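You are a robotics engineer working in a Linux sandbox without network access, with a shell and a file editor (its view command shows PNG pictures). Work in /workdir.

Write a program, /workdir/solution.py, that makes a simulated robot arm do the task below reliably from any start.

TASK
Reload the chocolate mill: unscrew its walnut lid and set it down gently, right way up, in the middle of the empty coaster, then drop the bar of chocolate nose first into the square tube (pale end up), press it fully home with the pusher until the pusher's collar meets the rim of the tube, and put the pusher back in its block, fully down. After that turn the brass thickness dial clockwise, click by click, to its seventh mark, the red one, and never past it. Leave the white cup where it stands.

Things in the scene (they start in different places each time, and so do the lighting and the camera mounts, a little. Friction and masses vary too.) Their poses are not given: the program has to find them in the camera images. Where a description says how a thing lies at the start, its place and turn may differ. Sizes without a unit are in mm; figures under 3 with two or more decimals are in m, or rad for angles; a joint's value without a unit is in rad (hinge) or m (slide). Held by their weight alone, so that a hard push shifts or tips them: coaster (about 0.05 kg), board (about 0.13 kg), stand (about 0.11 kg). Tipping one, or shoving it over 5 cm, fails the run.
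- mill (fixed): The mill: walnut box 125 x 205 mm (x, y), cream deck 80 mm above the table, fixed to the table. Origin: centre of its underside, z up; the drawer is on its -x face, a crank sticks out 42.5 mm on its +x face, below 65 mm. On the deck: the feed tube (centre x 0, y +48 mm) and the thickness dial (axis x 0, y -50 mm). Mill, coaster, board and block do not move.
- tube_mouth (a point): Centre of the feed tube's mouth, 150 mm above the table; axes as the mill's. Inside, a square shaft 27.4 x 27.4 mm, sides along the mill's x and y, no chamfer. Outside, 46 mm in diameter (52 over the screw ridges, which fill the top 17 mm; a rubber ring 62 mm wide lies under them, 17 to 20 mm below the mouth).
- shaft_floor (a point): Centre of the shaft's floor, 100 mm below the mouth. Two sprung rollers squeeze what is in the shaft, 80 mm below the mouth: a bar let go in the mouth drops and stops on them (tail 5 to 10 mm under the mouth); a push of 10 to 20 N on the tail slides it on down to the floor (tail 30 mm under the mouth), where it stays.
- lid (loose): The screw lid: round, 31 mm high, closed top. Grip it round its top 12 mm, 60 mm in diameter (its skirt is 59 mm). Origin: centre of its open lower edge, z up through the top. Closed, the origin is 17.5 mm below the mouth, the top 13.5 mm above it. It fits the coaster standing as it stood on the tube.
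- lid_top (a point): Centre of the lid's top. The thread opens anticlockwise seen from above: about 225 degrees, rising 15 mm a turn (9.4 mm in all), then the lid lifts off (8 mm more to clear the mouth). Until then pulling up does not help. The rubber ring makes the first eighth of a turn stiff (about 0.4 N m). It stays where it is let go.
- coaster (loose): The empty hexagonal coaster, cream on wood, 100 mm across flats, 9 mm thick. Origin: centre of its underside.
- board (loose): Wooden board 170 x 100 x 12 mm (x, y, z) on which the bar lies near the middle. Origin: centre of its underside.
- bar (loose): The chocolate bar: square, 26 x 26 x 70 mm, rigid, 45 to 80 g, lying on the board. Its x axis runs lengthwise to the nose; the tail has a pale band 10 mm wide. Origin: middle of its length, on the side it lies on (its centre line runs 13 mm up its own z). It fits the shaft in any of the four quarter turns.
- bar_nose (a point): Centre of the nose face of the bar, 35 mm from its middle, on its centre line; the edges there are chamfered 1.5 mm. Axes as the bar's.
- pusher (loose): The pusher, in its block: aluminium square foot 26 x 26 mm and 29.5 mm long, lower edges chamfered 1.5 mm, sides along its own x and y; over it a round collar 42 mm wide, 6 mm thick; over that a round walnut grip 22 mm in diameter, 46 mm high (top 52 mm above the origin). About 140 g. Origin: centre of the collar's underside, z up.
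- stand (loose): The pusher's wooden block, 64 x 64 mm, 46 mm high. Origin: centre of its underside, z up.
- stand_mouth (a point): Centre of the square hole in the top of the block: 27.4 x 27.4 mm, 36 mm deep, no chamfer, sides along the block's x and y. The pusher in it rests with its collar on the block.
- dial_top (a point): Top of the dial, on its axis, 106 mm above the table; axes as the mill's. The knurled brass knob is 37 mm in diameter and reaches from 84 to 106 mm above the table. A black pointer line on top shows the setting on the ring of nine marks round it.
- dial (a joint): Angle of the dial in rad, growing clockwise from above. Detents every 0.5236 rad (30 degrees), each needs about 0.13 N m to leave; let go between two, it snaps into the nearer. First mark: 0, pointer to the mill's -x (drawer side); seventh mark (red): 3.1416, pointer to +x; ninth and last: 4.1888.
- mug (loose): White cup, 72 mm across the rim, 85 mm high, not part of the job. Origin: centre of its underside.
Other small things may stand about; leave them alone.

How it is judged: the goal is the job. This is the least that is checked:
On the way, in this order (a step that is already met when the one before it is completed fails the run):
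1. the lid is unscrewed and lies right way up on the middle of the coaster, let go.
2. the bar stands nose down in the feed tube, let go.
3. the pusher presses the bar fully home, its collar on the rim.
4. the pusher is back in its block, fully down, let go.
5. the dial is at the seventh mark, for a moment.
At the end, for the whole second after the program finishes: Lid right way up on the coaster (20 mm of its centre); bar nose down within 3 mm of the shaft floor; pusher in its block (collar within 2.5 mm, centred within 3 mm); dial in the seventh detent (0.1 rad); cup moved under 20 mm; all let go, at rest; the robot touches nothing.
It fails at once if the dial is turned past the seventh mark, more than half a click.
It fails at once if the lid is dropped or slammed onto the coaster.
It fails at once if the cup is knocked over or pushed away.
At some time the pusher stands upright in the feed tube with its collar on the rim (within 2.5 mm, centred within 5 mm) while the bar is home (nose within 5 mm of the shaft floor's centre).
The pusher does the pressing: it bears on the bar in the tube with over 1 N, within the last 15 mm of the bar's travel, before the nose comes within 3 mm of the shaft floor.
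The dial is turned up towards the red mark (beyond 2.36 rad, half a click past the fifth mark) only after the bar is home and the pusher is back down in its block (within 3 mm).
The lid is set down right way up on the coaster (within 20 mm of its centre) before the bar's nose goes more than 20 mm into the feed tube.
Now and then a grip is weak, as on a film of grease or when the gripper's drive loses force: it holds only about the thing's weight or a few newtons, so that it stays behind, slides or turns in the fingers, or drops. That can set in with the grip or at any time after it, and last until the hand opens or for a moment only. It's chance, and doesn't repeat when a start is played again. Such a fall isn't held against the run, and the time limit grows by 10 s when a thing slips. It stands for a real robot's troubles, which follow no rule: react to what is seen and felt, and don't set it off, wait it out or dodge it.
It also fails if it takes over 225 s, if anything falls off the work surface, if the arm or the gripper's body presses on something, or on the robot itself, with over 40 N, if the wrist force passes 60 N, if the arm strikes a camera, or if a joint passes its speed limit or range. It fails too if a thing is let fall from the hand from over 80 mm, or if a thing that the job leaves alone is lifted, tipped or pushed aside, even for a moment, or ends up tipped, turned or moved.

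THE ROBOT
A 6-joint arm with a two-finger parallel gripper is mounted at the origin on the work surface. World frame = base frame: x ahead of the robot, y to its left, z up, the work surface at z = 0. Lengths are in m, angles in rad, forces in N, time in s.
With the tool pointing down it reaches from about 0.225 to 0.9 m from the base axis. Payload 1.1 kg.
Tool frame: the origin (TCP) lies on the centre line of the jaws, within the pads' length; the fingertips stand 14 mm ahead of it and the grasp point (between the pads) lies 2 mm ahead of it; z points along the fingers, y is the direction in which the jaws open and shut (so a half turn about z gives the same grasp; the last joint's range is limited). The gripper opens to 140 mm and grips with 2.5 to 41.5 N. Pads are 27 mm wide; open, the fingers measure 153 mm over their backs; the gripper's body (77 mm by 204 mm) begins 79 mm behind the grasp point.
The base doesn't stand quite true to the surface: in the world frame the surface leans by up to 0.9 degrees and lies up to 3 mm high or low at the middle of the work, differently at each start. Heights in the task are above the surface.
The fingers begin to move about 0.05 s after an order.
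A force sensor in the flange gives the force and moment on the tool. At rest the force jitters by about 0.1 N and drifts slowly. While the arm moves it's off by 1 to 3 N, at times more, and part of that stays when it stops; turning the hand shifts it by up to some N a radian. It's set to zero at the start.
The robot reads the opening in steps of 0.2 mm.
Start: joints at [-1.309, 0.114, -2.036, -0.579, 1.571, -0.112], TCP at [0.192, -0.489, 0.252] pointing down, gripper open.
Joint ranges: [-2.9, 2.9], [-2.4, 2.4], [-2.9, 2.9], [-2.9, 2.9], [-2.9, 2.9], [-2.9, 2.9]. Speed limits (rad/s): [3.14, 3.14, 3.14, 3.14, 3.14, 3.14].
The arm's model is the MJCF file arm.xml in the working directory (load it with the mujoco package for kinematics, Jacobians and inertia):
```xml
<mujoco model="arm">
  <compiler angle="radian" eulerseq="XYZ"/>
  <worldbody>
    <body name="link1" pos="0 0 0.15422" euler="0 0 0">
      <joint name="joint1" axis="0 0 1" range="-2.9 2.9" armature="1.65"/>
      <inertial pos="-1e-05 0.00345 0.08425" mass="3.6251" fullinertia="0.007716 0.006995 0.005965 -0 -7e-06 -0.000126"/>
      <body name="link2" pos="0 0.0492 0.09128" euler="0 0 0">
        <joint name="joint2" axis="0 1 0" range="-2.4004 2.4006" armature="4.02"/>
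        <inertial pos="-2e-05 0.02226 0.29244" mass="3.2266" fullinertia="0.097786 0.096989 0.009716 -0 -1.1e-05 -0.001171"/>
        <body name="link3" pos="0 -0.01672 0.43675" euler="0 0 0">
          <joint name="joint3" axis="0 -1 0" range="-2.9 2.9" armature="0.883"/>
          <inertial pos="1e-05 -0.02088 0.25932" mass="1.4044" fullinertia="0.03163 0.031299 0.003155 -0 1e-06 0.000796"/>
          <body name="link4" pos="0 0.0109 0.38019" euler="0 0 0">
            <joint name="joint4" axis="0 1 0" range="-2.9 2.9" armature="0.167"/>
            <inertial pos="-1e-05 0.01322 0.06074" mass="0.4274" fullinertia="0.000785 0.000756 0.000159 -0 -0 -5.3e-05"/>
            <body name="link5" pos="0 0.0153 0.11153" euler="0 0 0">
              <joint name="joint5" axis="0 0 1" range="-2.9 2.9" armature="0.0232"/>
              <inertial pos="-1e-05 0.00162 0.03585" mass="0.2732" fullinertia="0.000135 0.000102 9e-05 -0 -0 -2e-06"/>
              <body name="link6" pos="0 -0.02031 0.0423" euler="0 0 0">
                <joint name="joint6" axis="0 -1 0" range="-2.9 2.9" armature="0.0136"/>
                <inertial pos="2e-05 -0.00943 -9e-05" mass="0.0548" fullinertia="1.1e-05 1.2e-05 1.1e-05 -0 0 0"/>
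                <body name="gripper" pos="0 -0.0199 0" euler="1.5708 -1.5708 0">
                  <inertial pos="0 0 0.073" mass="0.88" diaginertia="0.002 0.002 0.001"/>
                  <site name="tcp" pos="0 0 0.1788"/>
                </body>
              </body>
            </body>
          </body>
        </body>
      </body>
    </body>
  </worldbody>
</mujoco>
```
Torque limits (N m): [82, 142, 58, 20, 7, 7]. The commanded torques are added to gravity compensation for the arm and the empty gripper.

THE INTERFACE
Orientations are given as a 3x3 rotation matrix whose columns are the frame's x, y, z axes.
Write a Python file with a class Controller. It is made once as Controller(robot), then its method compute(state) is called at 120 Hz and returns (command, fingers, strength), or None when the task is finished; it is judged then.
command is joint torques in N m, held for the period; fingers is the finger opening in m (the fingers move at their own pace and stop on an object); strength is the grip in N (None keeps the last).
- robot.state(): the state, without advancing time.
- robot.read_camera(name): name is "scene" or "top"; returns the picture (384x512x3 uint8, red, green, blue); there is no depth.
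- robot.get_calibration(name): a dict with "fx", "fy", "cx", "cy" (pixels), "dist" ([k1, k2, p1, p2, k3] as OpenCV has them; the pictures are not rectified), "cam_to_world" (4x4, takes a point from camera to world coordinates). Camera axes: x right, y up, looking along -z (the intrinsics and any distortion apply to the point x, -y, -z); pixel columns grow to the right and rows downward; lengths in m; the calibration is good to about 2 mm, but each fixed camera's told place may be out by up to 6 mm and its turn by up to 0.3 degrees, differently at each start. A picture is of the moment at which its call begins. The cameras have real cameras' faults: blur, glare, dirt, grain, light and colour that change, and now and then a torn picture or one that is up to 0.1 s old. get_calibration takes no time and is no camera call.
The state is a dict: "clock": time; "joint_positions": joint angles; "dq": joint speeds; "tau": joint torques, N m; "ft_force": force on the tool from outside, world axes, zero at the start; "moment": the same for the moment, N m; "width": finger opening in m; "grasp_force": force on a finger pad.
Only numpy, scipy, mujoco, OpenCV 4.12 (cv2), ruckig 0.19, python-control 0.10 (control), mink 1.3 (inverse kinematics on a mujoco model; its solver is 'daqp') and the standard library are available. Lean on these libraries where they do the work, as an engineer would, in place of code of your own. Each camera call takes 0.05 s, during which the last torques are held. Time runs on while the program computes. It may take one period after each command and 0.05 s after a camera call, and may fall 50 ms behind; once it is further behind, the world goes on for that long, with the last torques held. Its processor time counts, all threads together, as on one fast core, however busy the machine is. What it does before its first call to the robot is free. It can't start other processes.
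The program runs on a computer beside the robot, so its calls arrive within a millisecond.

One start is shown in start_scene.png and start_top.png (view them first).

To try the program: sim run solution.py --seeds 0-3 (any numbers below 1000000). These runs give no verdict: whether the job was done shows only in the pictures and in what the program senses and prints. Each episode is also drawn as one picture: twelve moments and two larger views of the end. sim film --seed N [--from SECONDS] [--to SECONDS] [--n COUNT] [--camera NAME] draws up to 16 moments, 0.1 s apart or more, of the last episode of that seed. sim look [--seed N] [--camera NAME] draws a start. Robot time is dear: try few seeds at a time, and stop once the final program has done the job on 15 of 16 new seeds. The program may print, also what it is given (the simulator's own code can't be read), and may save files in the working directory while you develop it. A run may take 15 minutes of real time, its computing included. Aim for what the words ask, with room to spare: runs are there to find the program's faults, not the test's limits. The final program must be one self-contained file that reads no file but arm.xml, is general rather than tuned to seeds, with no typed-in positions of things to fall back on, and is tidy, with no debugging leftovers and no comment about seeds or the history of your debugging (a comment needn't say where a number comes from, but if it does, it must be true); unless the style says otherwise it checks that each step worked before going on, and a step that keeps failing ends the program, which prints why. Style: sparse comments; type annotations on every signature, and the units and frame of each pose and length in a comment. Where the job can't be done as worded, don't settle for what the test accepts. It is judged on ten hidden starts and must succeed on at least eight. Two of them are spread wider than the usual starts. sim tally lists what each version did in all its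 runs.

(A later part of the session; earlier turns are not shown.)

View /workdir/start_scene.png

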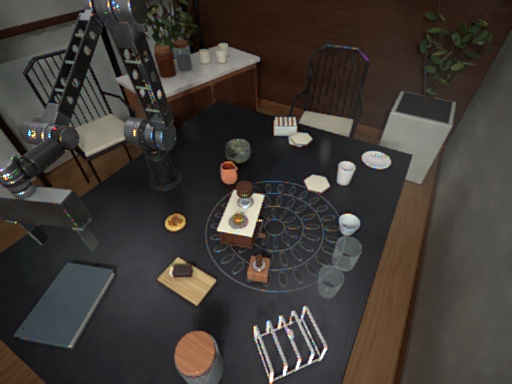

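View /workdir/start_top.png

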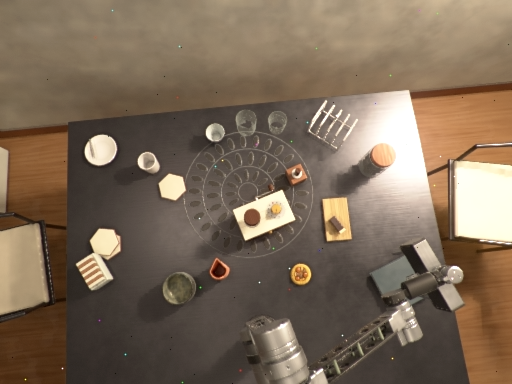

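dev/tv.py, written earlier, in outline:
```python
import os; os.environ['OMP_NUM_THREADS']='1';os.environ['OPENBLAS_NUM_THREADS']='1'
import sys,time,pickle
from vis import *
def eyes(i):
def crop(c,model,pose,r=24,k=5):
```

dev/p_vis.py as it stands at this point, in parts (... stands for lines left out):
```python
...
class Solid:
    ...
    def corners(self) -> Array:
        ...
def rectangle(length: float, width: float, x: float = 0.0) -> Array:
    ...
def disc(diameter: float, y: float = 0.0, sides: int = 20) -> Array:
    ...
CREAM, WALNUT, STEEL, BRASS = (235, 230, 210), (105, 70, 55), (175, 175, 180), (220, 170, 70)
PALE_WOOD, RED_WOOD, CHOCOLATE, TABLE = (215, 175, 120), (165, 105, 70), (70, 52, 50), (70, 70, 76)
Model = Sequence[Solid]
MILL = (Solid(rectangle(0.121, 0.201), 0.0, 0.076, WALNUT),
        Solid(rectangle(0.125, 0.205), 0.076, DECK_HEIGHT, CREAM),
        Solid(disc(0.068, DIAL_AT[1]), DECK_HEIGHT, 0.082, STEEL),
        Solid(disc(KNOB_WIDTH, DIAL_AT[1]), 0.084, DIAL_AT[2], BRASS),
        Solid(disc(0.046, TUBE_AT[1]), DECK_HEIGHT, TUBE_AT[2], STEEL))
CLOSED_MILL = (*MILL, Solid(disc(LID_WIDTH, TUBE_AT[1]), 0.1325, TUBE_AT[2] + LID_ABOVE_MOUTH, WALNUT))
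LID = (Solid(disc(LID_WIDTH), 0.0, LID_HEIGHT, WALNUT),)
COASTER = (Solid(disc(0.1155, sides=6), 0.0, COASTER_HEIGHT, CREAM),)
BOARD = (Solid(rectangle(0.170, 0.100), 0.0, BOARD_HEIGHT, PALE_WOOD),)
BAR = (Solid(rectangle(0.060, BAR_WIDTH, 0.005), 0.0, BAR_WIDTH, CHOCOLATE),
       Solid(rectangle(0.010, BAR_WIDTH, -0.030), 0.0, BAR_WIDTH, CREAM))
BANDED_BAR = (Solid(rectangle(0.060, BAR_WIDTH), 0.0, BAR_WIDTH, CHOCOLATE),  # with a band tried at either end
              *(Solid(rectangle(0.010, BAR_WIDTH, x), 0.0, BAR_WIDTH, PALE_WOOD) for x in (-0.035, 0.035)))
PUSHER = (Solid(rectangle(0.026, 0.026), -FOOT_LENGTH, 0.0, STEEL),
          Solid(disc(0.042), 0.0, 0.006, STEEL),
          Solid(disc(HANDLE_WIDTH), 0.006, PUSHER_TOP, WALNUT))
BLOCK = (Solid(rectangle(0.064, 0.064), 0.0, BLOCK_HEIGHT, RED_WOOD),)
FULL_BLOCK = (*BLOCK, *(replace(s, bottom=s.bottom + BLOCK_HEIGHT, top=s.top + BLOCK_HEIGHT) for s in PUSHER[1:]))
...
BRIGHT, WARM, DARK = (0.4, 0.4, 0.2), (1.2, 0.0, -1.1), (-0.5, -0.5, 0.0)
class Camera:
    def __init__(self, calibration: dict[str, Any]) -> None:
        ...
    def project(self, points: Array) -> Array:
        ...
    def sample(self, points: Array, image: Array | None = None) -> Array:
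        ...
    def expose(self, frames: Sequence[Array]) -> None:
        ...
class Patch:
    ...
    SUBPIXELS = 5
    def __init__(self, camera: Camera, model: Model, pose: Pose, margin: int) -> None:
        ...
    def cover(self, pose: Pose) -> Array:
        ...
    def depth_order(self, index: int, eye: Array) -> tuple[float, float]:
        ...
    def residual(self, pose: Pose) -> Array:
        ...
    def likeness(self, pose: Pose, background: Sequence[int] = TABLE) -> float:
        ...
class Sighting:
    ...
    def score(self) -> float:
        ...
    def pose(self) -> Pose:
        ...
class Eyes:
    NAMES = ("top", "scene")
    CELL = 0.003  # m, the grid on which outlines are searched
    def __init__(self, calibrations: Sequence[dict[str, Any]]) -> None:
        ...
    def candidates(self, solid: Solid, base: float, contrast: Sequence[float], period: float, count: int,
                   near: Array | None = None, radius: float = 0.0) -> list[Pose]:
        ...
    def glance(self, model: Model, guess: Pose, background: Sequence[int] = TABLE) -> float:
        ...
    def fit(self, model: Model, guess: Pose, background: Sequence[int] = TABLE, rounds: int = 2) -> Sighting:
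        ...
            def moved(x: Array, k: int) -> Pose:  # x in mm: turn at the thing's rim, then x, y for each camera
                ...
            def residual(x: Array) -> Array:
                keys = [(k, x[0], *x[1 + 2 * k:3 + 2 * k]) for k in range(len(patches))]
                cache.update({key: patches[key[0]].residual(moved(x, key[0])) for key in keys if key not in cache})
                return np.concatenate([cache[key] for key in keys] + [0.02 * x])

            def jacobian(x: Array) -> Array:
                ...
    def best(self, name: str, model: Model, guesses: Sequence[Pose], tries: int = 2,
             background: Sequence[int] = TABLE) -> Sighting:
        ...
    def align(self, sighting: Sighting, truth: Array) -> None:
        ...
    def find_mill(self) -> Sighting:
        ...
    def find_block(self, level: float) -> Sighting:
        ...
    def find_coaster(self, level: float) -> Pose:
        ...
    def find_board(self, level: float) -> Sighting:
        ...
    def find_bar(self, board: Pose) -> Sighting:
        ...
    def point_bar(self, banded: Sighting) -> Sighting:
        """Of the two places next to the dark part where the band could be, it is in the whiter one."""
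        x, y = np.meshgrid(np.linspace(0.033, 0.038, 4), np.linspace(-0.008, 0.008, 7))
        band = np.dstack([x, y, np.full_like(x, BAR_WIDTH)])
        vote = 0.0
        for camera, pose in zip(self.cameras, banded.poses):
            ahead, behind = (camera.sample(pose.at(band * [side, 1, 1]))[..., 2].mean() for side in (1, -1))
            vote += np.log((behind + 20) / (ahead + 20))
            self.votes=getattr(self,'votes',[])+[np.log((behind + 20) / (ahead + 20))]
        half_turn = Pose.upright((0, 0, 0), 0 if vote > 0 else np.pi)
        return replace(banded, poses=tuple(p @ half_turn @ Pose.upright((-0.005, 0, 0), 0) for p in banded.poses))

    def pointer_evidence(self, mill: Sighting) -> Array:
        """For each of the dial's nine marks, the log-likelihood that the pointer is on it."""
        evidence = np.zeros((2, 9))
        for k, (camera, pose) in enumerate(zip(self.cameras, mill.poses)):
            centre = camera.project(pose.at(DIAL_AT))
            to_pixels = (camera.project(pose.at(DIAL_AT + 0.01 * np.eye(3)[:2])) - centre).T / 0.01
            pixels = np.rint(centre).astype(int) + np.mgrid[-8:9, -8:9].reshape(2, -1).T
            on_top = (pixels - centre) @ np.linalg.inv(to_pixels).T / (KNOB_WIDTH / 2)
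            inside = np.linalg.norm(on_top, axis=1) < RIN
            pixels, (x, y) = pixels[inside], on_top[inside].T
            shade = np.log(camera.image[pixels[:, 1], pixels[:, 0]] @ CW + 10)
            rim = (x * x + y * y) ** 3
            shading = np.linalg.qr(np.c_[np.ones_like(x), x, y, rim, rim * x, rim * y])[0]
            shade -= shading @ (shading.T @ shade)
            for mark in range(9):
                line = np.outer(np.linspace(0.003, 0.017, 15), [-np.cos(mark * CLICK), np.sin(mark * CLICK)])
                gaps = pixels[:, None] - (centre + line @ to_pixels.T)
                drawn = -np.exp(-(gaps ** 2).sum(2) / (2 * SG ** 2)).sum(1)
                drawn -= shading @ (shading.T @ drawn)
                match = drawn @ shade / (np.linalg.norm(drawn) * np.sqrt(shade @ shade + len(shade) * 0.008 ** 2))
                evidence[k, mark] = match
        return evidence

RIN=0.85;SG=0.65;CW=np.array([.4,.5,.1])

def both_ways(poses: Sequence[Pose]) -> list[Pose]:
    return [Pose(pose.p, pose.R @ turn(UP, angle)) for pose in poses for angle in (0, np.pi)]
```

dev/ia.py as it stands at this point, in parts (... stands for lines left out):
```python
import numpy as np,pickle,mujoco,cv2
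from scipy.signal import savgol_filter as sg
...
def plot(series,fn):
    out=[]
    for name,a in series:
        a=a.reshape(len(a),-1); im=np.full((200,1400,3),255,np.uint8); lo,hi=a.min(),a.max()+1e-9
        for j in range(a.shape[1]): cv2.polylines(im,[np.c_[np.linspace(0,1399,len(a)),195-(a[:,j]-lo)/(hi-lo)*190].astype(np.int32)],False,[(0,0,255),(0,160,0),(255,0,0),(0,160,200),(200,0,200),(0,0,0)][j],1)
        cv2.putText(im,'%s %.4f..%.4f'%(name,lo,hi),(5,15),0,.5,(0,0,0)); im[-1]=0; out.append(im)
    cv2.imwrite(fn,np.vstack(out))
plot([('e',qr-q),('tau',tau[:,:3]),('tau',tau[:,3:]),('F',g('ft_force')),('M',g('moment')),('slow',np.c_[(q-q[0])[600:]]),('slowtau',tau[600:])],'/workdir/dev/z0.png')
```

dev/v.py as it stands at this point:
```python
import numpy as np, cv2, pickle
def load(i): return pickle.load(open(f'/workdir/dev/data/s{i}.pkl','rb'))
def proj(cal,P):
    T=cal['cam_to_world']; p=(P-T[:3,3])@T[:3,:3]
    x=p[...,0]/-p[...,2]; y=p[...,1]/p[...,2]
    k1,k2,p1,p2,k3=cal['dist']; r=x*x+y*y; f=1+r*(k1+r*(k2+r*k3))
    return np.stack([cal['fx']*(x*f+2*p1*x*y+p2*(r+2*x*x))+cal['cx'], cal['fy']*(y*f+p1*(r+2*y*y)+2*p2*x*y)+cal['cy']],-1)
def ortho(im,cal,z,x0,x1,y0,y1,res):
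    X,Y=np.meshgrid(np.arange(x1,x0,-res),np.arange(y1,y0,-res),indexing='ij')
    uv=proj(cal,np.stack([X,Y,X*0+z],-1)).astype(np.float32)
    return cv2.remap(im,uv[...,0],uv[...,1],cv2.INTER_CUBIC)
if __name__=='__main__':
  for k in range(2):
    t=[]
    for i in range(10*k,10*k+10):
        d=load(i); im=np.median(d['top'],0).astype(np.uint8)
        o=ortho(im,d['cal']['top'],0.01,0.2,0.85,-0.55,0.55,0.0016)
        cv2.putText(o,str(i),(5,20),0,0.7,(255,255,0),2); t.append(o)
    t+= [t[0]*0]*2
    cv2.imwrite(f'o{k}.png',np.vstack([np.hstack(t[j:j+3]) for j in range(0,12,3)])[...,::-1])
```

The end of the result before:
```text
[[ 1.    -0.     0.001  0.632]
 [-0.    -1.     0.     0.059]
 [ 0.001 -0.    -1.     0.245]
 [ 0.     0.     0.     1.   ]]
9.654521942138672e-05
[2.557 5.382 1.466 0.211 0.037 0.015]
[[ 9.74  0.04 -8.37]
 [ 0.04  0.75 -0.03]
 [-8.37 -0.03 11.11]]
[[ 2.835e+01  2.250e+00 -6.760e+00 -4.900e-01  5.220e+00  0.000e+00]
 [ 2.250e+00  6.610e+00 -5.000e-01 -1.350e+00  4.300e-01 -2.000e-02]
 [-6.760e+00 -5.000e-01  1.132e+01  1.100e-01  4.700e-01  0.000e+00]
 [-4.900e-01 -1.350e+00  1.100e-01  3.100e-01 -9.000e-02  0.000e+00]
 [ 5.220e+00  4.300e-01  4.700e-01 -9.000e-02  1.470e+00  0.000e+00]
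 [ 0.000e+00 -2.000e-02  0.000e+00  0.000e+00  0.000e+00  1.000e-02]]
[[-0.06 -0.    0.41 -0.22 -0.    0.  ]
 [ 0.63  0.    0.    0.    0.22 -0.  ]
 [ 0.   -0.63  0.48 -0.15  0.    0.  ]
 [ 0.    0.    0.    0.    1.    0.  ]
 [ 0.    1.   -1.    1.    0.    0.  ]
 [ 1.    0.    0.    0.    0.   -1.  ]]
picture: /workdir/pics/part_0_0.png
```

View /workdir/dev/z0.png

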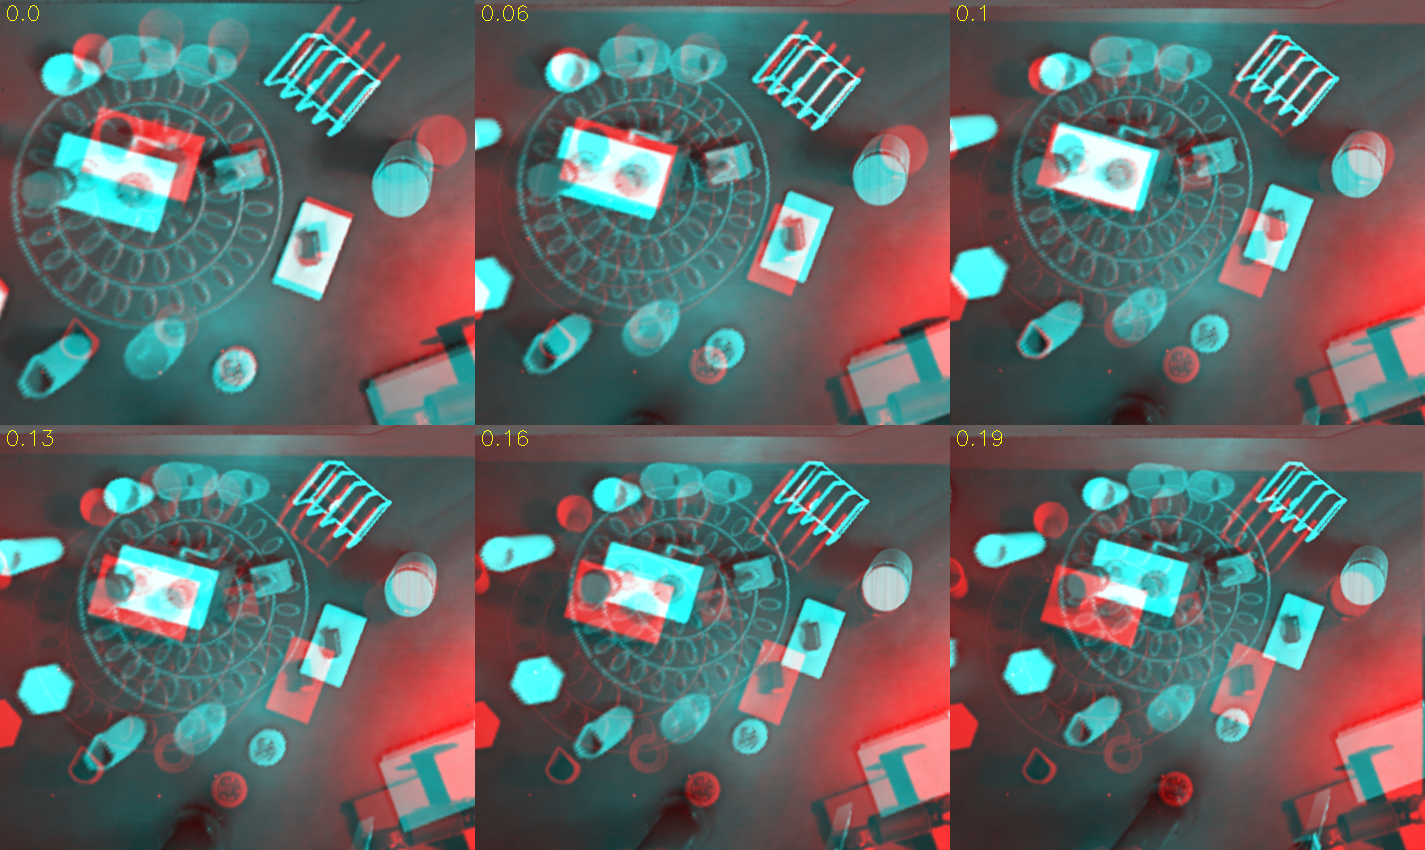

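```bash
cd /workdir/dev; python3 - <<'E'
s=open('p_vis.py').read()
s=s.replace("RIN=0.85;SG=0.65;CW=np.array([.4,.5,.1])\n","").replace("< RIN","< 0.85").replace("SG ** 2","0.55 ** 2").replace("@ CW + 10","@ [0.4, 0.5, 0.1] + 10")
s=s.replace("evidence = np.zeros((2, 9))\n        for k, (camera, pose) in enumerate(zip(self.cameras, mill.poses)):","evidence = np.zeros(9)\n        for camera, pose in zip(self.cameras, mill.poses):")
s=s.replace("evidence[k, mark] = match","evidence[mark] += 14 * max(match, 0) ** 2")
s=s.replace("            self.votes=getattr(self,'votes',[])+[np.log((behind + 20) / (ahead + 20))]\n","")
s=s.replace("+ [0.02 * x])","+ [0.02 * x, 0.1 * (x[1:3] - x[3:])])")
open('p_vis.py','w').write(s)
E
cat > p_arm.py <<'E'
# ---------------------------------------------------------------- arm

FINGERTIP, GRASP_POINT = 0.014, 0.002  # m ahead of the TCP
POINTING_DOWN = np.diag([1.0, -1.0, -1.0])
FIRM = 40.0  # N, grip


def hand_down(p: Array, yaw: float) -> Pose:
    return Pose(np.array(p, float), turn(UP, yaw) @ POINTING_DOWN)


def hand_points(opening: float) -> Array:
    """Points on the gripper's body and fingers, m, in the tool frame."""
    body = np.mgrid[-0.0385:0.0385:6j, -0.102:0.102:13j, -0.165:-0.077:5j].reshape(3, -1).T
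    finger = np.mgrid[-0.0135:0.0135:3j, 0:0.007:2j, -0.077:FINGERTIP:8j].reshape(3, -1).T + [0, opening / 2, 0]
    finger[:, 1] += 0.15 * (FINGERTIP - finger[:, 2]) * (finger[:, 1] > opening / 2)
    return np.vstack([body, finger, finger * [1, -1, 1]])


def distance(points: Array, model: Model, pose: Pose) -> Array:
    """How far each point is from the side or top of the model, m; negative inside."""
    local = pose.inverse().at(points)
    gaps = []
    for solid in model:
        edges = np.roll(solid.outline, -1, 0) - solid.outline
        normals = edges[:, ::-1] * [1, -1] / np.linalg.norm(edges, axis=1, keepdims=True)
        beside = (local[:, :2] @ normals.T - (normals * solid.outline).sum(1)).max(1)
        gaps.append(np.maximum(beside, local[:, 2] - solid.top))
    return np.min(gaps, 0)


def profile(span: Array, speed: Array, acceleration: Array) -> Iterator[Array]:
    """A jerk-limited rest-to-rest move from zero to `span`, one sample per period."""
    request, path = InputParameter(len(span)), Trajectory(len(span))
    request.current_position, request.target_position = [0.0] * len(span), list(span)
    request.max_velocity, request.max_acceleration = list(speed), list(acceleration)
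    request.max_jerk = list(10 * acceleration)
    Ruckig(len(span)).calculate(request, path)
    for t in np.arange(DT, path.duration + DT, DT):
        yield np.array(path.at_time(min(t, path.duration))[0])


def share(length: float, speed: float, acceleration: float) -> Iterator[float]:
    length = max(length, 1e-6)
    return (s[0] / length for s in profile(np.array([length]), np.array([speed]), np.array([acceleration])))


def beyond(value: Array, band: float) -> Array:
    return value - np.clip(value, -band, band)


class Kinematics:
    LIMIT = np.array([2.85, 2.35, 2.85, 2.85, 2.85, 2.85])

    def __init__(self, model: mujoco.MjModel) -> None:
        self.configuration = mink.Configuration(model)
        self.task = mink.FrameTask("tcp", "site", position_cost=1.0, orientation_cost=0.3)

    def forward(self, q: Array) -> Pose:
        self.configuration.update(q)
        data = self.configuration.data
        return Pose(data.site_xpos[0].copy(), data.site_xmat[0].reshape(3, 3).copy())

    def wrist(self, q: Array) -> Array:
        """Centres of the three wrist joints, m."""
        self.configuration.update(q)
        return self.configuration.data.xpos[4:7].copy()

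    def follow(self, q: Array, pose: Pose, iterations: int = 2) -> Array:
        self.configuration.update(q)
        self.task.set_target(mink.SE3.from_rotation_and_translation(mink.SO3.from_matrix(pose.R), pose.p))
        for _ in range(iterations):
            step = mink.solve_ik(self.configuration, [self.task], 1.0, "daqp", damping=1e-7, limits=[])
            self.configuration.integrate_inplace(step, 0.3 / max(0.3, np.abs(step).max()))
            if np.abs(step).max() < 1e-4:
                break
        return self.configuration.q

    def solve(self, pose: Pose) -> Array | None:
        """Joints for a TCP pose with the elbow up and the wrist unflipped; None if there are none."""
        q = np.array([np.arctan2(pose.p[1], pose.p[0]), 0.2, -1.9, -0.53, np.pi / 2, 0.0])
        twist = self.forward(q).R.T @ pose.R
        q[5] = np.arctan2(twist[1, 0] - twist[0, 1], twist[0, 0] + twist[1, 1])
        q = self.follow(q, pose, 25)
        q[5] = wrap(q[5])
        reached = self.forward(q)
        exact = np.linalg.norm(reached.p - pose.p) < 1e-4 and np.allclose(reached.R, pose.R, atol=1e-3)
        return q if exact and q[2] < -0.3 and 0.2 < q[4] and (np.abs(q) < self.LIMIT).all() else None


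class Dropped(Exception):
    """The fingers have lost what they held."""


class Arm:
    """A stiff joint servo, and the free and force-guided moves built on it."""
    BANDWIDTH = 40.0  # rad/s
    WRIST_STIFFNESS = np.array([0, 0, 0, 60.0, 50.0, 25.0])  # N m/rad, on top of the inertia-shaped gains
    DRY_FRICTION = np.array([1.5, 2.0, 1.0, 0.45, 0.12, 0.125])  # N m
    VISCOUS_FRICTION = np.array([1.2, 1.3, 0.8, 0.22, 0.23, 0.19])  # N m s/rad
    TORQUE_LIMIT = np.array([82, 142, 58, 20, 7, 7]) * 0.6
    SOFTNESS = np.array([0.0015, 0.0015, 0.001])  # m/s per N, along world x, y, z

    def __init__(self) -> None:
        self.model = mujoco.MjModel.from_xml_path("arm.xml")
        self.model.opt.gravity[:] = 0
        self.data = mujoco.MjData(self.model)
        self.kinematics = Kinematics(self.model)
        self.q = self.dq = self.q_goal = self.q_last = self.dq_last = self.integral = np.zeros(6)
        self.pose = self.goal = Pose(np.zeros(3), np.eye(3))  # TCP, measured and commanded
        self.wrenches: deque[Array] = deque(maxlen=24)
        self.bias = np.zeros(6)
        self.drift = np.zeros(3)  # m/s, the filtered velocity of giving way
        self.width = self.pad_force = self.clock = 0.0
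        self.opening, self.strength = 0.14, FIRM
        self.held_width: float | None = None
        self.resting = False

    def sense(self, state: dict[str, Any]) -> None:
        self.q, self.dq = np.array(state["joint_positions"]), np.array(state["dq"])
        self.width, self.pad_force, self.clock = state["width"], state["grasp_force"], state["clock"]
        self.pose = self.kinematics.forward(self.q)
        if not self.wrenches or self.resting:
            self.q_goal = self.q_last = self.q
            self.goal, self.integral, self.resting = self.pose, np.zeros(6), False
        self.wrenches.append(np.r_[state["ft_force"], state["moment"]])

    def torque(self) -> Array:
        dq_goal = (self.q_goal - self.q_last) / DT
        ddq_goal = np.clip((dq_goal - self.dq_last) / DT, -12, 12)
        error = self.q_last - self.q
        dq_now = (dq_goal + self.dq_last) / 2
        self.q_last, self.dq_last = self.q_goal, dq_goal
        if self.resting:
            return np.zeros(6)
        self.data.qpos[:], self.data.qvel[:] = self.q, self.dq
        mujoco.mj_forward(self.model, self.data)
        spring, damper = np.zeros(6), np.zeros(6)
        mujoco.mj_mulM(self.model, self.data, spring, self.BANDWIDTH ** 2 * error)
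        mujoco.mj_mulM(self.model, self.data, damper, ddq_goal + 1.6 * self.BANDWIDTH * (dq_now - self.dq))
        spring += self.WRIST_STIFFNESS * error
        self.integral = np.clip(self.integral + 5 * DT * spring, -self.DRY_FRICTION - 0.3, self.DRY_FRICTION + 0.3)
        friction = 0.8 * self.DRY_FRICTION * np.tanh(dq_goal / 0.004) + self.VISCOUS_FRICTION * dq_goal
        return np.clip(spring + damper + self.integral + friction + self.data.qfrc_bias,
                       -self.TORQUE_LIMIT, self.TORQUE_LIMIT)

    def wrench(self, samples: int = 3) -> Array:
        """Force and moment on the tool since the last tare, world axes."""
        return np.mean(list(self.wrenches)[-samples:], 0) - self.bias

    @property
    def lost(self) -> bool:
        return self.held_width is not None and self.width < self.held_width - 0.006

    def wait(self, seconds: float) -> Steps:
        for _ in range(round(seconds / DT)):
            yield

    def rest(self) -> Steps:
        """Leave the arm to its joint friction, so that it stays put through a long computation."""
        self.resting = True
        yield
        self.resting = True

    def tare(self) -> Steps:
        yield from self.wait(0.25)
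        self.bias = np.mean(self.wrenches, 0)
        self.drift = np.zeros(3)

    def aim(self, pose: Pose) -> None:
        q = self.kinematics.follow(self.q_goal, pose)
        if np.abs(q - self.q_goal).max() > 2.8 * DT or (np.abs(q) > Kinematics.LIMIT + 0.03).any():
            raise Failure("a move leaves the arm's range")
        self.q_goal, self.goal = q, pose

    def swing(self, q: Array) -> Steps:
        start, span = self.q_goal, q - self.q_goal
        pace, push = (1.3, 2.0) if self.held_width is None else (0.9, 1.2)
        for s in share(np.abs(span * [1, 1, 1, 0.7, 0.7, 0.5]).max(), pace, push):
            self.q_goal = start + s * span
            yield
        self.goal = self.kinematics.forward(q)

    def line(self, to: Array, speed: float = 0.2, guard: float | None = None) -> Steps:
        """Move the TCP straight. With a guard, stop at that opposing force and return True."""
        start, span = self.goal, to - self.goal.p
        length = float(np.linalg.norm(span))
        for s in share(length, speed, 0.7):
            self.aim(start.shifted(s * span))
            yield
            if guard is not None and -self.wrench()[:3] @ span > guard * length:
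                self.aim(Pose(self.pose.p + np.cross(np.cross(span, self.goal.p - self.pose.p), span) / length ** 2,
                              start.R))
                yield
                return True
        return False

    def rise(self, height: float, speed: float = 0.2) -> Steps:
        yield from self.line(self.goal.p + height * UP, speed)

    def touch(self, lowest: float, speed: float = 0.02, force: float = 2.0) -> Steps:
        """Go down until something is felt; the TCP's height there, or None if `lowest` was reached."""
        yield from self.tare()
        met = yield from self.line(np.append(self.goal.p[:2], lowest), speed, force)
        return float(self.pose.p[2]) if met else None

    def give_way(self, lift: float | None, band: float = 0.5, speed: float = 0.02, spin: float = 0.0,
                 climb: float = 0.0) -> None:
        """One period of yielding sideways while seeking an upward force `lift` (None: none sought).

        `spin` (rad) about the vertical and `climb` (m) are added as they are."""
        force = self.wrench(2)[:3]
        excess = np.append(beyond(force[:2], band), 0.0 if lift is None else force[2] - lift)
        self.drift += (np.clip(self.SOFTNESS * excess, -speed, speed) - self.drift) * DT / 0.05
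        self.aim(Pose(self.goal.p + self.drift * DT + climb * UP, turn(UP, spin) @ self.goal.R))

    def press(self, to: float, force: float, speed: float = 0.02, twist: bool = False) -> Steps:
        """Push the TCP down or pull it up to height `to`, yielding sideways; False if it stalls at `force`."""
        sign = np.sign(self.pose.p[2] - to)
        heights: deque[float] = deque(maxlen=45)
        self.drift = np.zeros(3)
        while sign * (self.pose.p[2] - to) > 0:
            spin = float(np.clip(beyond(self.wrench()[5], 0.03), -0.15, 0.15)) * DT if twist else 0.0
            self.give_way(sign * force, speed=speed, spin=spin)
            yield
            heights.append(self.pose.p[2])
            if len(heights) == heights.maxlen and sign * (heights[0] - heights[-1]) < 0.00015:
                return False
        return True

    def ease(self, seconds: float = 0.3) -> Steps:
        for _ in range(round(seconds / DT)):
            self.give_way(0.0)
            yield

    def set_fingers(self, opening: float) -> Steps:
        self.opening, self.held_width = opening, None
        for _ in range(round(1.5 / DT)):
            if abs(self.width - opening) < 0.002:
                return
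            yield

    def grip(self, size: float, centre: bool) -> Steps:
        """Close on a thing `size` wide, moving onto its middle if `centre`; True if it is between the pads."""
        yield from self.tare()
        widths: deque[float] = deque(maxlen=30)
        self.strength = 10.0
        for _ in range(round(2.5 / DT)):
            self.opening = max(self.opening - 0.04 * DT, size - 0.02, 0.0)
            if self.pad_force > 2 and self.opening < size - 0.003:
                self.strength = min(self.strength + 100 * DT, FIRM)
            if centre:
                self.give_way(None, band=0.4)
            yield
            widths.append(self.width)
            calm = not centre or np.linalg.norm(self.wrench(12)[:2]) < 1.0
            if self.opening <= max(size - 0.02, 0.0) and np.ptp(widths) < 0.0003 and calm:
                break
        self.strength = FIRM
        gripped = abs(self.width - size) < 0.004
        self.held_width = self.width if gripped else None
        return gripped


E
cat > p_job.py <<'E'
# ---------------------------------------------------------------- the job

class Job:
    ATTEMPTS = 4
    HEADROOM = 0.18  # m above the surface; nothing on the table is expected to be taller
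    LID_GRIP = 0.007  # m, TCP below the lid's top
    BAR_GRIP = np.array([-0.016, 0.0, 0.020])  # m, grasp point in the bar's frame
    HANDLE_GRIP = 0.006 + 0.002 + FINGERTIP  # m, TCP above the pusher's origin: fingertips just over the collar

    def __init__(self, robot: Any, arm: Arm) -> None:
        self.robot, self.arm, self.kinematics = robot, arm, arm.kinematics
        self.eyes = Eyes([robot.get_calibration(name) for name in Eyes.NAMES])
        self.parked = np.zeros(6)  # joints at which the arm is out of both cameras' way
        self.mill = self.block = self.board = self.coaster = Pose(np.zeros(3), np.eye(3))
        self.marks = np.zeros(9)  # log-probability of each dial setting

    def run(self) -> Steps:
        self.parked = self.arm.q.copy()
        yield from self.survey()
        yield from self.remove_lid()
        yield from self.load_bar()
        yield from self.press_bar()
        yield from self.set_dial()

    # ---- looking

    def look(self, frames: int = 6) -> Steps:
        yield from self.travel(self.parked)
        yield from self.arm.wait(0.2)
        pictures: list[list[Array]] = [[] for _ in Eyes.NAMES]
        for _ in range(frames):
            for name, taken in zip(Eyes.NAMES, pictures):
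                yield from self.arm.rest()
                taken.append(self.robot.read_camera(name))
        for camera, taken in zip(self.eyes.cameras, pictures):
            camera.expose(taken)

    def survey(self) -> Steps:
        yield from self.look(8)
        mill = self.eyes.find_mill()
        self.mill = mill.pose
        self.marks += self.eyes.pointer_evidence(mill)
        self.eyes.align(mill, self.mill.p)
        self.coaster = self.eyes.find_coaster(0.0)
        self.block = self.eyes.find_block(0.0).pose
        self.board = self.eyes.find_board(0.0).pose
        print("mill", self.mill.p, self.mill.yaw, "coaster", self.coaster.p, "block", self.block.p, self.block.yaw, self.marks.round(1))  #DBG

    def correct(self, offset: Array) -> None:
        """Move the cameras, and all they have seen, by the error found on touching the mill."""
        for camera in self.eyes.cameras:
            camera.position += offset
        self.mill, self.block, self.board, self.coaster = (
            pose.shifted(offset) for pose in (self.mill, self.block, self.board, self.coaster))
        print("correct", offset.round(4))  #DBG

    # ---- planning

    def clearance(self, hand: Pose, opening: float, things: Sequence[tuple[Model, Pose]]) -> float:
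        points = hand.at(hand_points(opening))
        return min(float(distance(points, model, pose).min()) for model, pose in things)

    def plan_down(self, p: Array, yaws: Sequence[float], opening: float, things: Sequence[tuple[Model, Pose]],
                  spin: float = 0.0) -> Array:
        """Joints with the hand pointing down at p, at the roomiest yaw from which it can go on to turn by `spin`."""
        options = []
        for yaw in yaws:
            q = self.kinematics.solve(hand_down(p, yaw))
            if q is not None and abs(q[5] - spin) < Kinematics.LIMIT[5]:
                room = min(self.clearance(hand_down(p, yaw), opening, things), 0.03) if things else 0.0
                options.append((0.002 * abs(q[5] - self.arm.q_goal[5]) - room, q))
        if not options:
            raise Failure(f"cannot reach {p.round(3)}")
        return min(options, key=lambda option: option[0])[1]

    def travel(self, q: Array, hang: float = 0.0) -> Steps:
        """Up, across above everything and down to q; what is held reaches `hang` beyond the TCP."""
        arm = self.arm
        if np.abs(q - arm.q_goal).max() < 0.005:
            return
        floor = self.mill.p[2] + self.HEADROOM
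        ends = [(arm.q_goal, arm.goal), (q, self.kinematics.forward(q))]
        corners = np.array([[x, y, -0.077] for x in (-0.04, 0.04) for y in (-0.102, 0.102)])
        for height in floor + max(hang, 0.02) + np.arange(0, 0.2, 0.015):
            start, end = (self.kinematics.follow(joints, pose.shifted(max(height - pose.p[2], 0) * UP), 12)
                          for joints, pose in ends)
            path = [self.kinematics.forward(start + s * (end - start)) for s in np.linspace(0, 1, 7)]
            if min(min(pose.at(corners)[:, 2].min(), pose.p[2] - max(hang, 0.02)) for pose in path) > floor - 0.005:
                break
        yield from arm.line(path[0].p)
        if arm.lost:
            raise Dropped
        yield from arm.swing(end)
        if arm.lost:
            raise Dropped
        yield from self.lower(ends[1][1].p)

    def lower(self, to: Array) -> Steps:
        if np.linalg.norm(to - self.arm.goal.p) > 0.0005:
            self.arm.bias = np.mean(self.arm.wrenches, 0)
            if (yield from self.arm.line(to, 0.12, 9.0)):
                yield from self.arm.rise(0.03)
                raise Failure("the hand met something on its way down")

    def feel_top(self, top: Array, q: Array, doubt: float) -> Steps:
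        """The height of a top face expected at `top`, felt with the shut fingers; q is `doubt` above touching it."""
        self.arm.opening = 0.0
        yield from self.travel(q)
        yield from self.arm.set_fingers(0.0)
        height = yield from self.arm.touch(top[2] + FINGERTIP - doubt)
        yield from self.arm.rise(0.008 if height is not None else 2 * doubt)
        print("feel_top", top[2], height and height - FINGERTIP)  #DBG
        return None if height is None else height - FINGERTIP

    def spin_hand(self, angle: float) -> Steps:
        """Turn the hand, pointing down, anticlockwise from above."""
        yield from self.arm.swing(self.arm.q_goal - angle * np.eye(6)[5])

    def centre_on(self, size: float, spin: float) -> Steps:
        """Grip a round thing, let go and grip it again a quarter turn on, to end on its axis."""
        if not (yield from self.arm.grip(size, True)):
            return False
        first = self.arm.pose
        yield from self.arm.set_fingers(size + 0.016)
        yield from self.spin_hand(spin)
        yield from self.arm.line(self.arm.goal.p + first.R[:, 1] * ((first.p - self.arm.goal.p) @ first.R[:, 1]))
        return (yield from self.arm.grip(size, True))

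    # ---- the lid

    def remove_lid(self) -> Steps:
        arm = self.arm
        full_turn, spare = np.radians(225), np.radians(25)
        yaws = np.radians(np.arange(0, 360, 5))
        for attempt in range(self.ATTEMPTS):
            top = self.mill.at(TUBE_AT) + LID_ABOVE_MOUTH * UP
            doubt = 0.018
            q = self.plan_down(top + (FINGERTIP + doubt) * UP, yaws, 0.0, (), full_turn + spare)
            if attempt == 0:
                q[5] -= np.pi / 2
            height = yield from self.feel_top(top, q, doubt)
            if height is None:
                raise Failure("the lid is not on the tube")
            if attempt == 0:
                self.correct((height - top[2]) * UP)
                top[2] = height
            yield from arm.set_fingers(LID_WIDTH + 0.034)
            yield from self.lower(np.append(top[:2], height - self.LID_GRIP))
            if not (yield from (self.centre_on(LID_WIDTH, -np.pi / 2) if attempt == 0 else arm.grip(LID_WIDTH, True))):
                raise Failure("the lid is not between the fingers")
            if attempt == 0:
                self.correct(np.append(arm.pose.p[:2] - top[:2], 0))
            left = float(np.clip(full_turn - (height - top[2] - 0.0005) / THREAD_RISE, 0, full_turn))
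            if (yield from self.unscrew(left + spare)):
                break
            yield from arm.set_fingers(LID_WIDTH + 0.02)
            yield from arm.rise(0.03)
        else:
            raise Failure("the lid does not come off")
        yield from self.set_lid_down()

    def unscrew(self, angle: float) -> Steps:
        """Turn the gripped lid up its thread and lift it; True if it came away."""
        arm, done = self.arm, 0.0
        for s in share(angle, 1.3, 2.5):
            step = s * angle - done
            done += step
            arm.give_way(-1.0, band=2.5, spin=step, climb=step * THREAD_RISE)
            yield
        yield from arm.wait(0.1)
        arm.bias[:2] = np.mean(arm.wrenches, 0)[:2]
        if not (yield from arm.press(arm.pose.p[2] + 0.012, 10.0)):
            yield from arm.ease()
            return False
        yield from arm.rise(0.03, 0.08)
        yield from arm.wait(0.15)
        return not arm.lost

    def set_lid_down(self) -> Steps:
        arm = self.arm
        rest = self.coaster.p + (COASTER_HEIGHT + LID_HEIGHT - self.LID_GRIP) * UP
        yaws = np.radians(np.arange(0, 360, 15))
        q = self.plan_down(rest, yaws, LID_WIDTH + 0.02, [(MILL, self.mill)])
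        q = self.kinematics.follow(q, self.kinematics.forward(q).shifted(0.03 * UP), 8)
        yield from self.travel(q, LID_HEIGHT)
        height = yield from arm.touch(rest[2] - 0.012)
        print("lid down", rest[2], height)  #DBG
        if height is None or arm.lost:
            raise Dropped
        yield from arm.set_fingers(LID_WIDTH + 0.02)

    # ---- the bar

    def plan_bar(self, bar: Pose) -> tuple[Array, Array]:
        """Joints for gripping the lying bar with a tilted hand, and for holding it nose first at the tube's mouth."""
        options = []
        things = [(MILL, self.mill), (FULL_BLOCK, self.block)]
        nose_down = [Pose(self.mill.at(TUBE_AT), turn(UP, self.mill.yaw + k * np.pi / 2) @ turn((0, 1, 0), np.pi / 2))
                     @ Pose.upright((-BAR_LENGTH / 2, 0, -BAR_WIDTH / 2), 0) for k in range(4)]
        for tilt, flip in itertools.product(np.radians([15, 20, 25, 30, 37, 45]), (0, np.pi)):
            R = turn((0, 1, 0), -tilt) @ turn(UP, flip) @ POINTING_DOWN
            hold = Pose(self.BAR_GRIP - GRASP_POINT * R[:, 2], R)
            pick = self.kinematics.solve(bar @ hold)
            if pick is None:
                continue
            room = self.clearance(bar @ hold, BAR_WIDTH + 0.024, things)
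            for upright in nose_down:
                place = self.kinematics.solve(upright @ hold)
                if place is None or self.kinematics.solve((upright @ hold).shifted(0.1 * UP)) is None:
                    continue
                lowest = min(self.kinematics.wrist(q)[:, 2].min() for q in (pick, place)) - self.mill.p[2]
                on_mill = distance(self.kinematics.wrist(place), MILL, self.mill).min()
                cost = (200 * max(0.015 - room, 0) + 40 * max(0.17 - lowest, 0) + 100 * max(0.08 - on_mill, 0)
                        + 0.25 / np.sin(place[4]) + 2 * abs(tilt - 0.35) + 0.08 * np.abs(place - pick).sum()
                        + 3 * np.maximum(np.abs([pick, place]) - 2.55, 0).sum())
                options.append((cost, pick, place, room, tilt, lowest))
        if not options:
            raise Failure("found no way to carry the bar to the tube")
        print("plan", *[np.round(v, 3) for v in min(options, key=lambda option: option[0])])  #DBG
        return min(options, key=lambda option: option[0])[1:3]

    def raised(self, q: Array, height: float) -> Array:
        return self.kinematics.follow(q, self.kinematics.forward(q).shifted(height * UP), 12)

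    def load_bar(self) -> Steps:
        arm = self.arm
        yield from self.look()
        lid = self.eyes.fit(LID, self.coaster.shifted(COASTER_HEIGHT * UP), CREAM)
        print("lid", lid.likeness, lid.pose.p - self.coaster.p)  #DBG
        bar = self.eyes.find_bar(self.board).pose
        self.block = self.eyes.fit(FULL_BLOCK, self.block).pose
        print("bar", bar.p, bar.yaw, "block", self.block.p, self.block.yaw)  #DBG
        pick, place = self.plan_bar(bar)
        top = bar.at((0, 0, BAR_WIDTH))
        q = self.plan_down(top + (FINGERTIP + 0.015) * UP, bar.yaw + np.arange(4) * np.pi / 2, 0.0,
                           [(MILL, self.mill), (FULL_BLOCK, self.block)])
        height = yield from self.feel_top(top, q, 0.015)
        if height is None:
            raise Failure("the bar is not where it was seen")
        pick = self.raised(pick, height - top[2])
        arm.opening = BAR_WIDTH + 0.024
        yield from self.travel(self.raised(pick, 0.03))
        yield from self.lower(self.kinematics.forward(pick).p)
        if not (yield from arm.grip(BAR_WIDTH, False)):
            raise Failure("the bar is not between the fingers")
        yield from arm.rise(0.03, 0.06)
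        yield from self.travel(self.raised(place, 0.025), 0.06)
        seat = yield from self.enter(self.kinematics.forward(place).p, 0.006, False)
        ok = yield from arm.press(seat - 0.026, 8.0)
        print("bar in", ok, arm.pose.p)  #DBG
        yield from arm.ease()
        yield from arm.set_fingers(BAR_WIDTH + 0.02)
        yield from arm.wait(0.3)

    def enter(self, seat: Array, depth: float, twist: bool) -> Steps:
        """Work the held square end `depth` into a hole; `seat` is the TCP's expected place as it gets to the rim.

        Returns the TCP's height at the rim, as felt beside the hole."""
        arm = self.arm
        axes = turn(UP, self.mill.yaw)
        yield from arm.line(np.append(seat[:2], arm.goal.p[2]) + axes @ [0.005, 0.005, 0])
        rim = yield from arm.touch(seat[2] - 0.008, 0.02, 1.5)
        print("rim", seat[2], rim)  #DBG
        if rim is None:
            raise Dropped
        grid = sorted(itertools.product(range(-2, 3), repeat=2), key=lambda cell: np.hypot(*cell))
        for cell in grid[:13]:
            yield from arm.line(np.append(arm.goal.p[:2], rim + 0.0025))
            yield from arm.line(np.append(seat[:2], rim + 0.0025) + axes @ np.append(cell, 0) * 0.0028)
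            yield from arm.tare()
            if (yield from arm.press(rim - depth, 6.0, twist=twist)):
                print("entered", cell, (arm.pose.p - seat).round(4))  #DBG
                return rim
        raise Failure("could not find the hole")

    # ---- the pusher

    def press_bar(self) -> Steps:
        arm = self.arm
        top = self.block.at((0, 0, BLOCK_HEIGHT + PUSHER_TOP))
        q = self.plan_down(top + (FINGERTIP + 0.012) * UP, np.radians(np.arange(0, 360, 15)), 0.0, (), 0)
        q[5] = np.clip(q[5], -0.4, 0.4)
        height = yield from self.feel_top(top, q, 0.012)
        if height is None:
            raise Failure("the pusher is not where it was seen")
        yield from arm.set_fingers(HANDLE_WIDTH + 0.02)
        yield from self.lower(np.append(top[:2], height - PUSHER_TOP + self.HANDLE_GRIP))
        if not (yield from self.centre_on(HANDLE_WIDTH, np.pi / 2)):
            raise Failure("the pusher is not between the fingers")
        print("pusher at", arm.pose.p - top)  #DBG
        yield from arm.press(arm.pose.p[2] + 0.015, 12.0)
        home = Pose(np.append(arm.pose.p[:2], height - PUSHER_TOP + self.HANDLE_GRIP + FOOT_LENGTH), arm.goal.R)
        q_home = self.kinematics.follow(arm.q_goal, home, 8)
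        yield from arm.rise(0.03, 0.06)
        seat = self.mill.at(TUBE_AT) + (self.HANDLE_GRIP + FOOT_LENGTH) * UP
        yaws = home.yaw + self.mill.yaw - self.block.yaw + np.arange(4) * np.pi / 2
        yield from self.travel(self.plan_down(seat + 0.03 * UP, yaws, 0.0, ()), 0.055)
        rim = yield from self.enter(seat, 0.0035, True)
        yield from arm.press(rim - FOOT_LENGTH - 0.004, 30.0, twist=True)
        print("pressed", rim - arm.pose.p[2], arm.wrench())  #DBG
        yield from arm.ease()
        yield from arm.press(rim + 0.002, 15.0)
        yield from self.travel(self.raised(q_home, 0.03), 0.055)
        rim = yield from self.enter(home.p, 0.005, True)
        yield from arm.press(rim - FOOT_LENGTH - 0.004, 8.0, twist=True)
        print("stowed", rim - arm.pose.p[2], arm.wrench())  #DBG
        yield from arm.ease()
        yield from arm.set_fingers(HANDLE_WIDTH + 0.02)

    # ---- the dial

    def set_dial(self) -> Steps:
        for _ in range(2 * self.ATTEMPTS):
            yield from self.look()
            evidence = self.eyes.pointer_evidence(self.eyes.fit(MILL, self.mill))
            self.marks += evidence
            belief = np.exp(self.marks - self.marks.max())
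            belief /= belief.sum()
            print("dial", evidence.round(1), belief.round(3))  #DBG
            if belief[RED_MARK] > 0.9:
                return
            highest = int(np.nonzero(belief > 0.02)[0].max())
            if highest < RED_MARK:
                yield from self.click_dial(max(RED_MARK - 1 - highest, 1))
        raise Failure("could not bring the dial to the red mark")

    def click_dial(self, clicks: int) -> Steps:
        arm = self.arm
        yaws = np.radians(np.arange(0, 360, 15))
        q = self.plan_down(self.mill.at(DIAL_AT) - 0.003 * UP, yaws, KNOB_WIDTH + 0.016, [(MILL[4:], self.mill)],
                           -clicks * CLICK)
        arm.opening = KNOB_WIDTH + 0.016
        yield from self.travel(q)
        if not (yield from arm.grip(KNOB_WIDTH, True)):
            raise Failure("the dial is not between the fingers")
        for click in range(clicks):
            angle, done, torques = CLICK * (0.85 if click == clicks - 1 else 1.0), 0.0, []
            for s in share(angle, 0.9, 5.0):
                arm.give_way(None, band=1.5, spin=done - s * angle)
                done = s * angle
                yield
                torques.append(arm.wrench()[5])
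            yield from arm.wait(0.15)
            print("click", np.round(torques[::5], 2))  #DBG
            self.marks = np.append(-30, self.marks[:-1] - self.marks.max())
        yield from arm.set_fingers(KNOB_WIDTH + 0.016)


class Controller:
    def __init__(self, robot: Any) -> None:
        self.arm = Arm()
        self.steps = Job(robot, self.arm).run()

    def compute(self, state: dict[str, Any]) -> tuple[Array, float, float] | None:
        self.arm.sense(state)
        try:
            next(self.steps)
        except StopIteration:
            return None
        except Failure as reason:
            print(f"Stopped: {reason}.")
            return None
        return self.arm.torque(), self.arm.opening, self.arm.strength
E
cat > p_log.py <<'E'

import pickle, time, traceback, builtins
_C=Controller
_clock=[0]
def print(*a): builtins.print('%6.1f'%_clock[0],*a)
np.set_printoptions(precision=4,suppress=True,linewidth=200)
class Controller(_C):
    def __init__(s,robot):
        super().__init__(robot); s.log=[]; s.looks=[]; s.job=s.steps.gi_frame.f_locals['self']; s.last=None
    def compute(s,st):
        _clock[0]=st['clock']
        try: r=super().compute(st)
        except Exception: builtins.print(traceback.format_exc()); r=None
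        a=s.arm; g=s.steps; names=[]
        while g is not None and getattr(g,'gi_frame',None) is not None: names.append(g.gi_code.co_name); g=g.gi_yieldfrom
        s.log.append((st['clock'],'/'.join(names[1:]),a.pose.p,a.kinematics.forward(a.q_goal).p,a.wrenches[-1],a.bias.copy(),a.width,a.pad_force,a.q,a.q_goal))
        cams=s.job.eyes.cameras
        if cams[1].image is not s.last:
            s.last=cams[1].image; s.looks.append((st['clock'],[c.image.astype(np.float16) for c in cams],[c.position.copy() for c in cams]))
        if r is None or len(s.log)%2400==0:
            if r is None or a.resting or True:
                if not hasattr(s,'fn'): s.fn='/workdir/dev/logs/%d.pkl'%(time.time_ns()//1000%10**10)
                if r is None:
                    builtins.print('log',s.fn); pickle.dump(dict(log=s.log,looks=s.looks,cal=[s.job.robot.get_calibration(n) for n in Eyes.NAMES],things={k:(getattr(s.job,k).p,getattr(s.job,k).R) for k in ('mill','block','board','coaster')}),open(s.fn,'wb'))
        return r
E
cat > build.sh <<'E'
cd /workdir/dev; cat p_head.py p_vis.py p_arm.py p_job.py > full.py; cat full.py p_log.py > run.py; grep -v '#DBG' full.py > ../solution.py
E
cat > pl.py <<'E'
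import sys,pickle,numpy as np,cv2,glob,os
fn=sys.argv[1] if sys.argv[1]!='last' else max(glob.glob('/workdir/dev/logs/*'),key=os.path.getmtime)
if '/' not in fn: fn='/workdir/dev/logs/%s.pkl'%fn
L=pickle.load(open(fn,'rb'))['log']; t0,t1=float(sys.argv[2]),float(sys.argv[3]); L=[l for l in L if t0<=l[0]<=t1]
g=lambda i:np.array([l[i] for l in L]); t=g(0); W=1800; X=(t-t[0])/(t[-1]-t[0])*(W-1); out=[]
ch=[i for i in range(len(L)) if i==0 or L[i][1]!=L[i-1][1]]
for name,a in [('xy',(g(2)-g(2)[0])[:,:2]*1e3),('z',g(2)[:,2]*1e3),('err mm',(g(3)-g(2))*1e3),('F-bias',(g(4)-g(5))[:,:3]),('Fraw',g(4)[:,:3]),('Mz',g(4)[:,5]),('w,pad',np.c_[g(6)*1e3,g(7)])]:
    a=a.reshape(len(a),-1); im=np.full((170,W,3),255,np.uint8); lo,hi=a.min(),a.max()+1e-9
    for i in ch: im[:,int(X[i])]=215
    if lo<0<hi: im[int(165+lo/(hi-lo)*160)]=200
    for j in range(a.shape[1]): cv2.polylines(im,[np.c_[X,165-(a[:,j]-lo)/(hi-lo)*160].astype(np.int32)],False,[(0,0,255),(0,160,0),(255,0,0)][j],1)
    cv2.putText(im,'%s %.3f..%.3f'%(name,lo,hi),(5,15),0,.5,(0,0,0)); im[-1]=0; out.append(im)
im=np.full((150,W,3),255,np.uint8)
for n,i in enumerate(ch): cv2.putText(im,'%.1f %s'%(t[i],L[i][1].split('/')[-1]),(int(X[i]),12+14*(n%10)),0,.4,(0,0,0))
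cv2.imwrite('/workdir/dev/z0.png',np.vstack(out+[im]))
E
mkdir -p logs; sh build.sh; cat > t6.py <<'E'
import os; os.chdir('/workdir')
from tv import eyes
import full as F, numpy as np, time, pickle
np.set_printoptions(precision=3,suppress=True,linewidth=200)
for i in range(20):
    d=pickle.load(open(f'/workdir/dev/data/s{i}.pkl','rb'))
    class R: get_calibration=staticmethod(lambda n:d['cal'][n])
    j=F.Job(R,F.Arm()); e=j.eyes
    for c,n in zip(e.cameras,e.NAMES): c.expose(d[n])
    m=e.find_mill(); j.mill=m.pose; e.align(m,m.pose.p); j.block=e.find_block(0).pose; j.board=e.find_board(0).pose; bar=e.find_bar(j.board).pose
    t=time.time(); pick,place=j.plan_bar(bar)
    print(i,round(time.time()-t,2),'jar',j.clearance(j.kinematics.forward(pick),.05,[((F.Solid(F.disc(.096),0,.155,(0,0,0)),),F.Pose.upright((.63,-.52,0),0))]))
E
python3 t6.py
```

```text
plan 1.088 [-0.796  0.756 -2.607 -1.995  2.057  1.986] [-0.132  0.783 -2.219 -2.473  1.709 -0.08 ] 0.151 0.524 0.179
0 0.1 jar 0.265109350952874
plan 0.744 [-0.778  0.76  -1.875 -1.13   1.914 -1.376] [ 0.021  1.007 -0.717  1.069  1.534 -0.013] 0.081 0.349 0.221
1 0.08 jar 0.019547384410838434
plan 0.894 [-0.856  0.692 -2.256 -1.579  1.857 -0.944] [ 0.29   0.772 -1.217  0.562  0.66  -0.488] 0.147 0.349 0.209
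2 0.06 jar 0.13510541117635264
plan 0.86 [-0.822  0.718 -2.104 -1.423  1.876 -1.048] [-0.212  0.627 -1.492  0.395  2.52   0.533] 0.168 0.349 0.213
3 0.08 jar 0.07472992547107514
plan 0.751 [-1.009  0.645 -2.46  -1.698  1.88  -1.073] [-0.031  0.767 -1.18   0.834  1.821  0.093] 0.124 0.349 0.215
4 0.07 jar 0.22607269852797626
plan 0.943 [-0.707  0.652 -1.823 -0.492  1.423 -0.326] [-0.359  0.355 -1.915  0.156  2.442 -2.554] 0.034 0.436 0.214
5 0.06 jar 0.08874953942100042
plan 0.896 [-0.838  0.772 -2.616 -2.149  1.682 -0.312] [ 0.024  0.64  -1.408  0.743  1.481 -0.033] 0.042 0.349 0.19
6 0.09 jar 0.3080316509869445
plan 0.675 [-0.499  0.735 -2.311 -1.795  1.431  0.397] [ 0.112  0.779 -1.158  0.841  1.852  0.106] 0.082 0.349 0.191
7 0.07 jar 0.24623228012258155
plan 0.788 [-0.44   0.709 -2.566 -1.963  1.335  0.723] [ 0.094  0.776 -1.164  0.835  1.88   0.116] 0.09 0.349 0.2
8 0.09 jar 0.3407036232599452
plan 0.744 [-0.461  0.533 -2.334 -1.192  1.237  1.882] [-0.034  0.799 -1.118  0.875  1.498 -0.027] 0.028 0.349 0.221
9 0.06 jar 0.22856566072199788
plan 0.648 [-0.677  0.77  -2.069 -1.558  1.77  -0.588] [ 0.02   0.799 -1.118  0.874  1.493 -0.028] 0.021 0.349 0.196
10 0.06 jar 0.08002952479445477
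plan 0.966 [-0.633  0.674 -1.794 -0.566  1.458 -0.315] [ 0.561  0.535 -1.688  0.181  0.534  2.478] 0.053 0.349 0.221
11 0.05 jar 0.06362380717087467
plan 1.535 [-0.757  0.763 -1.589 -0.372  1.415 -0.343] [ 0.128  0.401 -2.381 -1.228  0.436  1.552] 0.013 0.436 0.214
12 0.05 jar 0.034334933041321604
plan 0.784 [-0.622  0.744 -2.547 -2.042  1.706 -0.384] [-0.04   1.023 -0.686  1.068  1.289 -0.105] 0.096 0.349 0.191
13 0.08 jar 0.26882979778750915
plan 0.898 [-0.682  0.589 -2.404 -1.468  1.917 -1.437] [-0.316  0.63  -1.49   0.385  2.529  0.544] 0.016 0.349 0.221
14 0.09 jar 0.21955790544765633
plan 0.875 [-0.717  0.74  -2.39  -1.901  1.639 -0.19 ] [ 0.426  0.824 -1.105  0.673  0.729 -0.42 ] 0.073 0.349 0.188
15 0.05 jar 0.22414988796260552
plan 0.948 [-0.668  0.643 -1.849 -0.572  1.563 -0.022] [ 0.271  0.545 -1.686  0.132  0.509  2.43 ] 0.056 0.349 0.221
16 0.05 jar 0.11175755217703984
plan 0.711 [-0.678  0.625 -2.063 -1.     1.9   -1.921] [ 0.051  0.742 -1.228  0.8    1.914  0.131] 0.118 0.349 0.221
17 0.08 jar 0.11499524281071302
plan 0.776 [-0.589  0.72  -2.347 -1.793  1.384  0.547] [-0.475  0.711 -1.329  0.514  2.477  0.483] 0.047 0.349 0.195
18 0.09 jar 0.23209350021944994
plan 0.741 [-0.801  0.706 -2.246 -1.612  1.835 -0.839] [ 0.109  0.914 -0.9    0.978  1.662  0.033] 0.096 0.349 0.205
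19 0.09 jar 0.128346141570385
```

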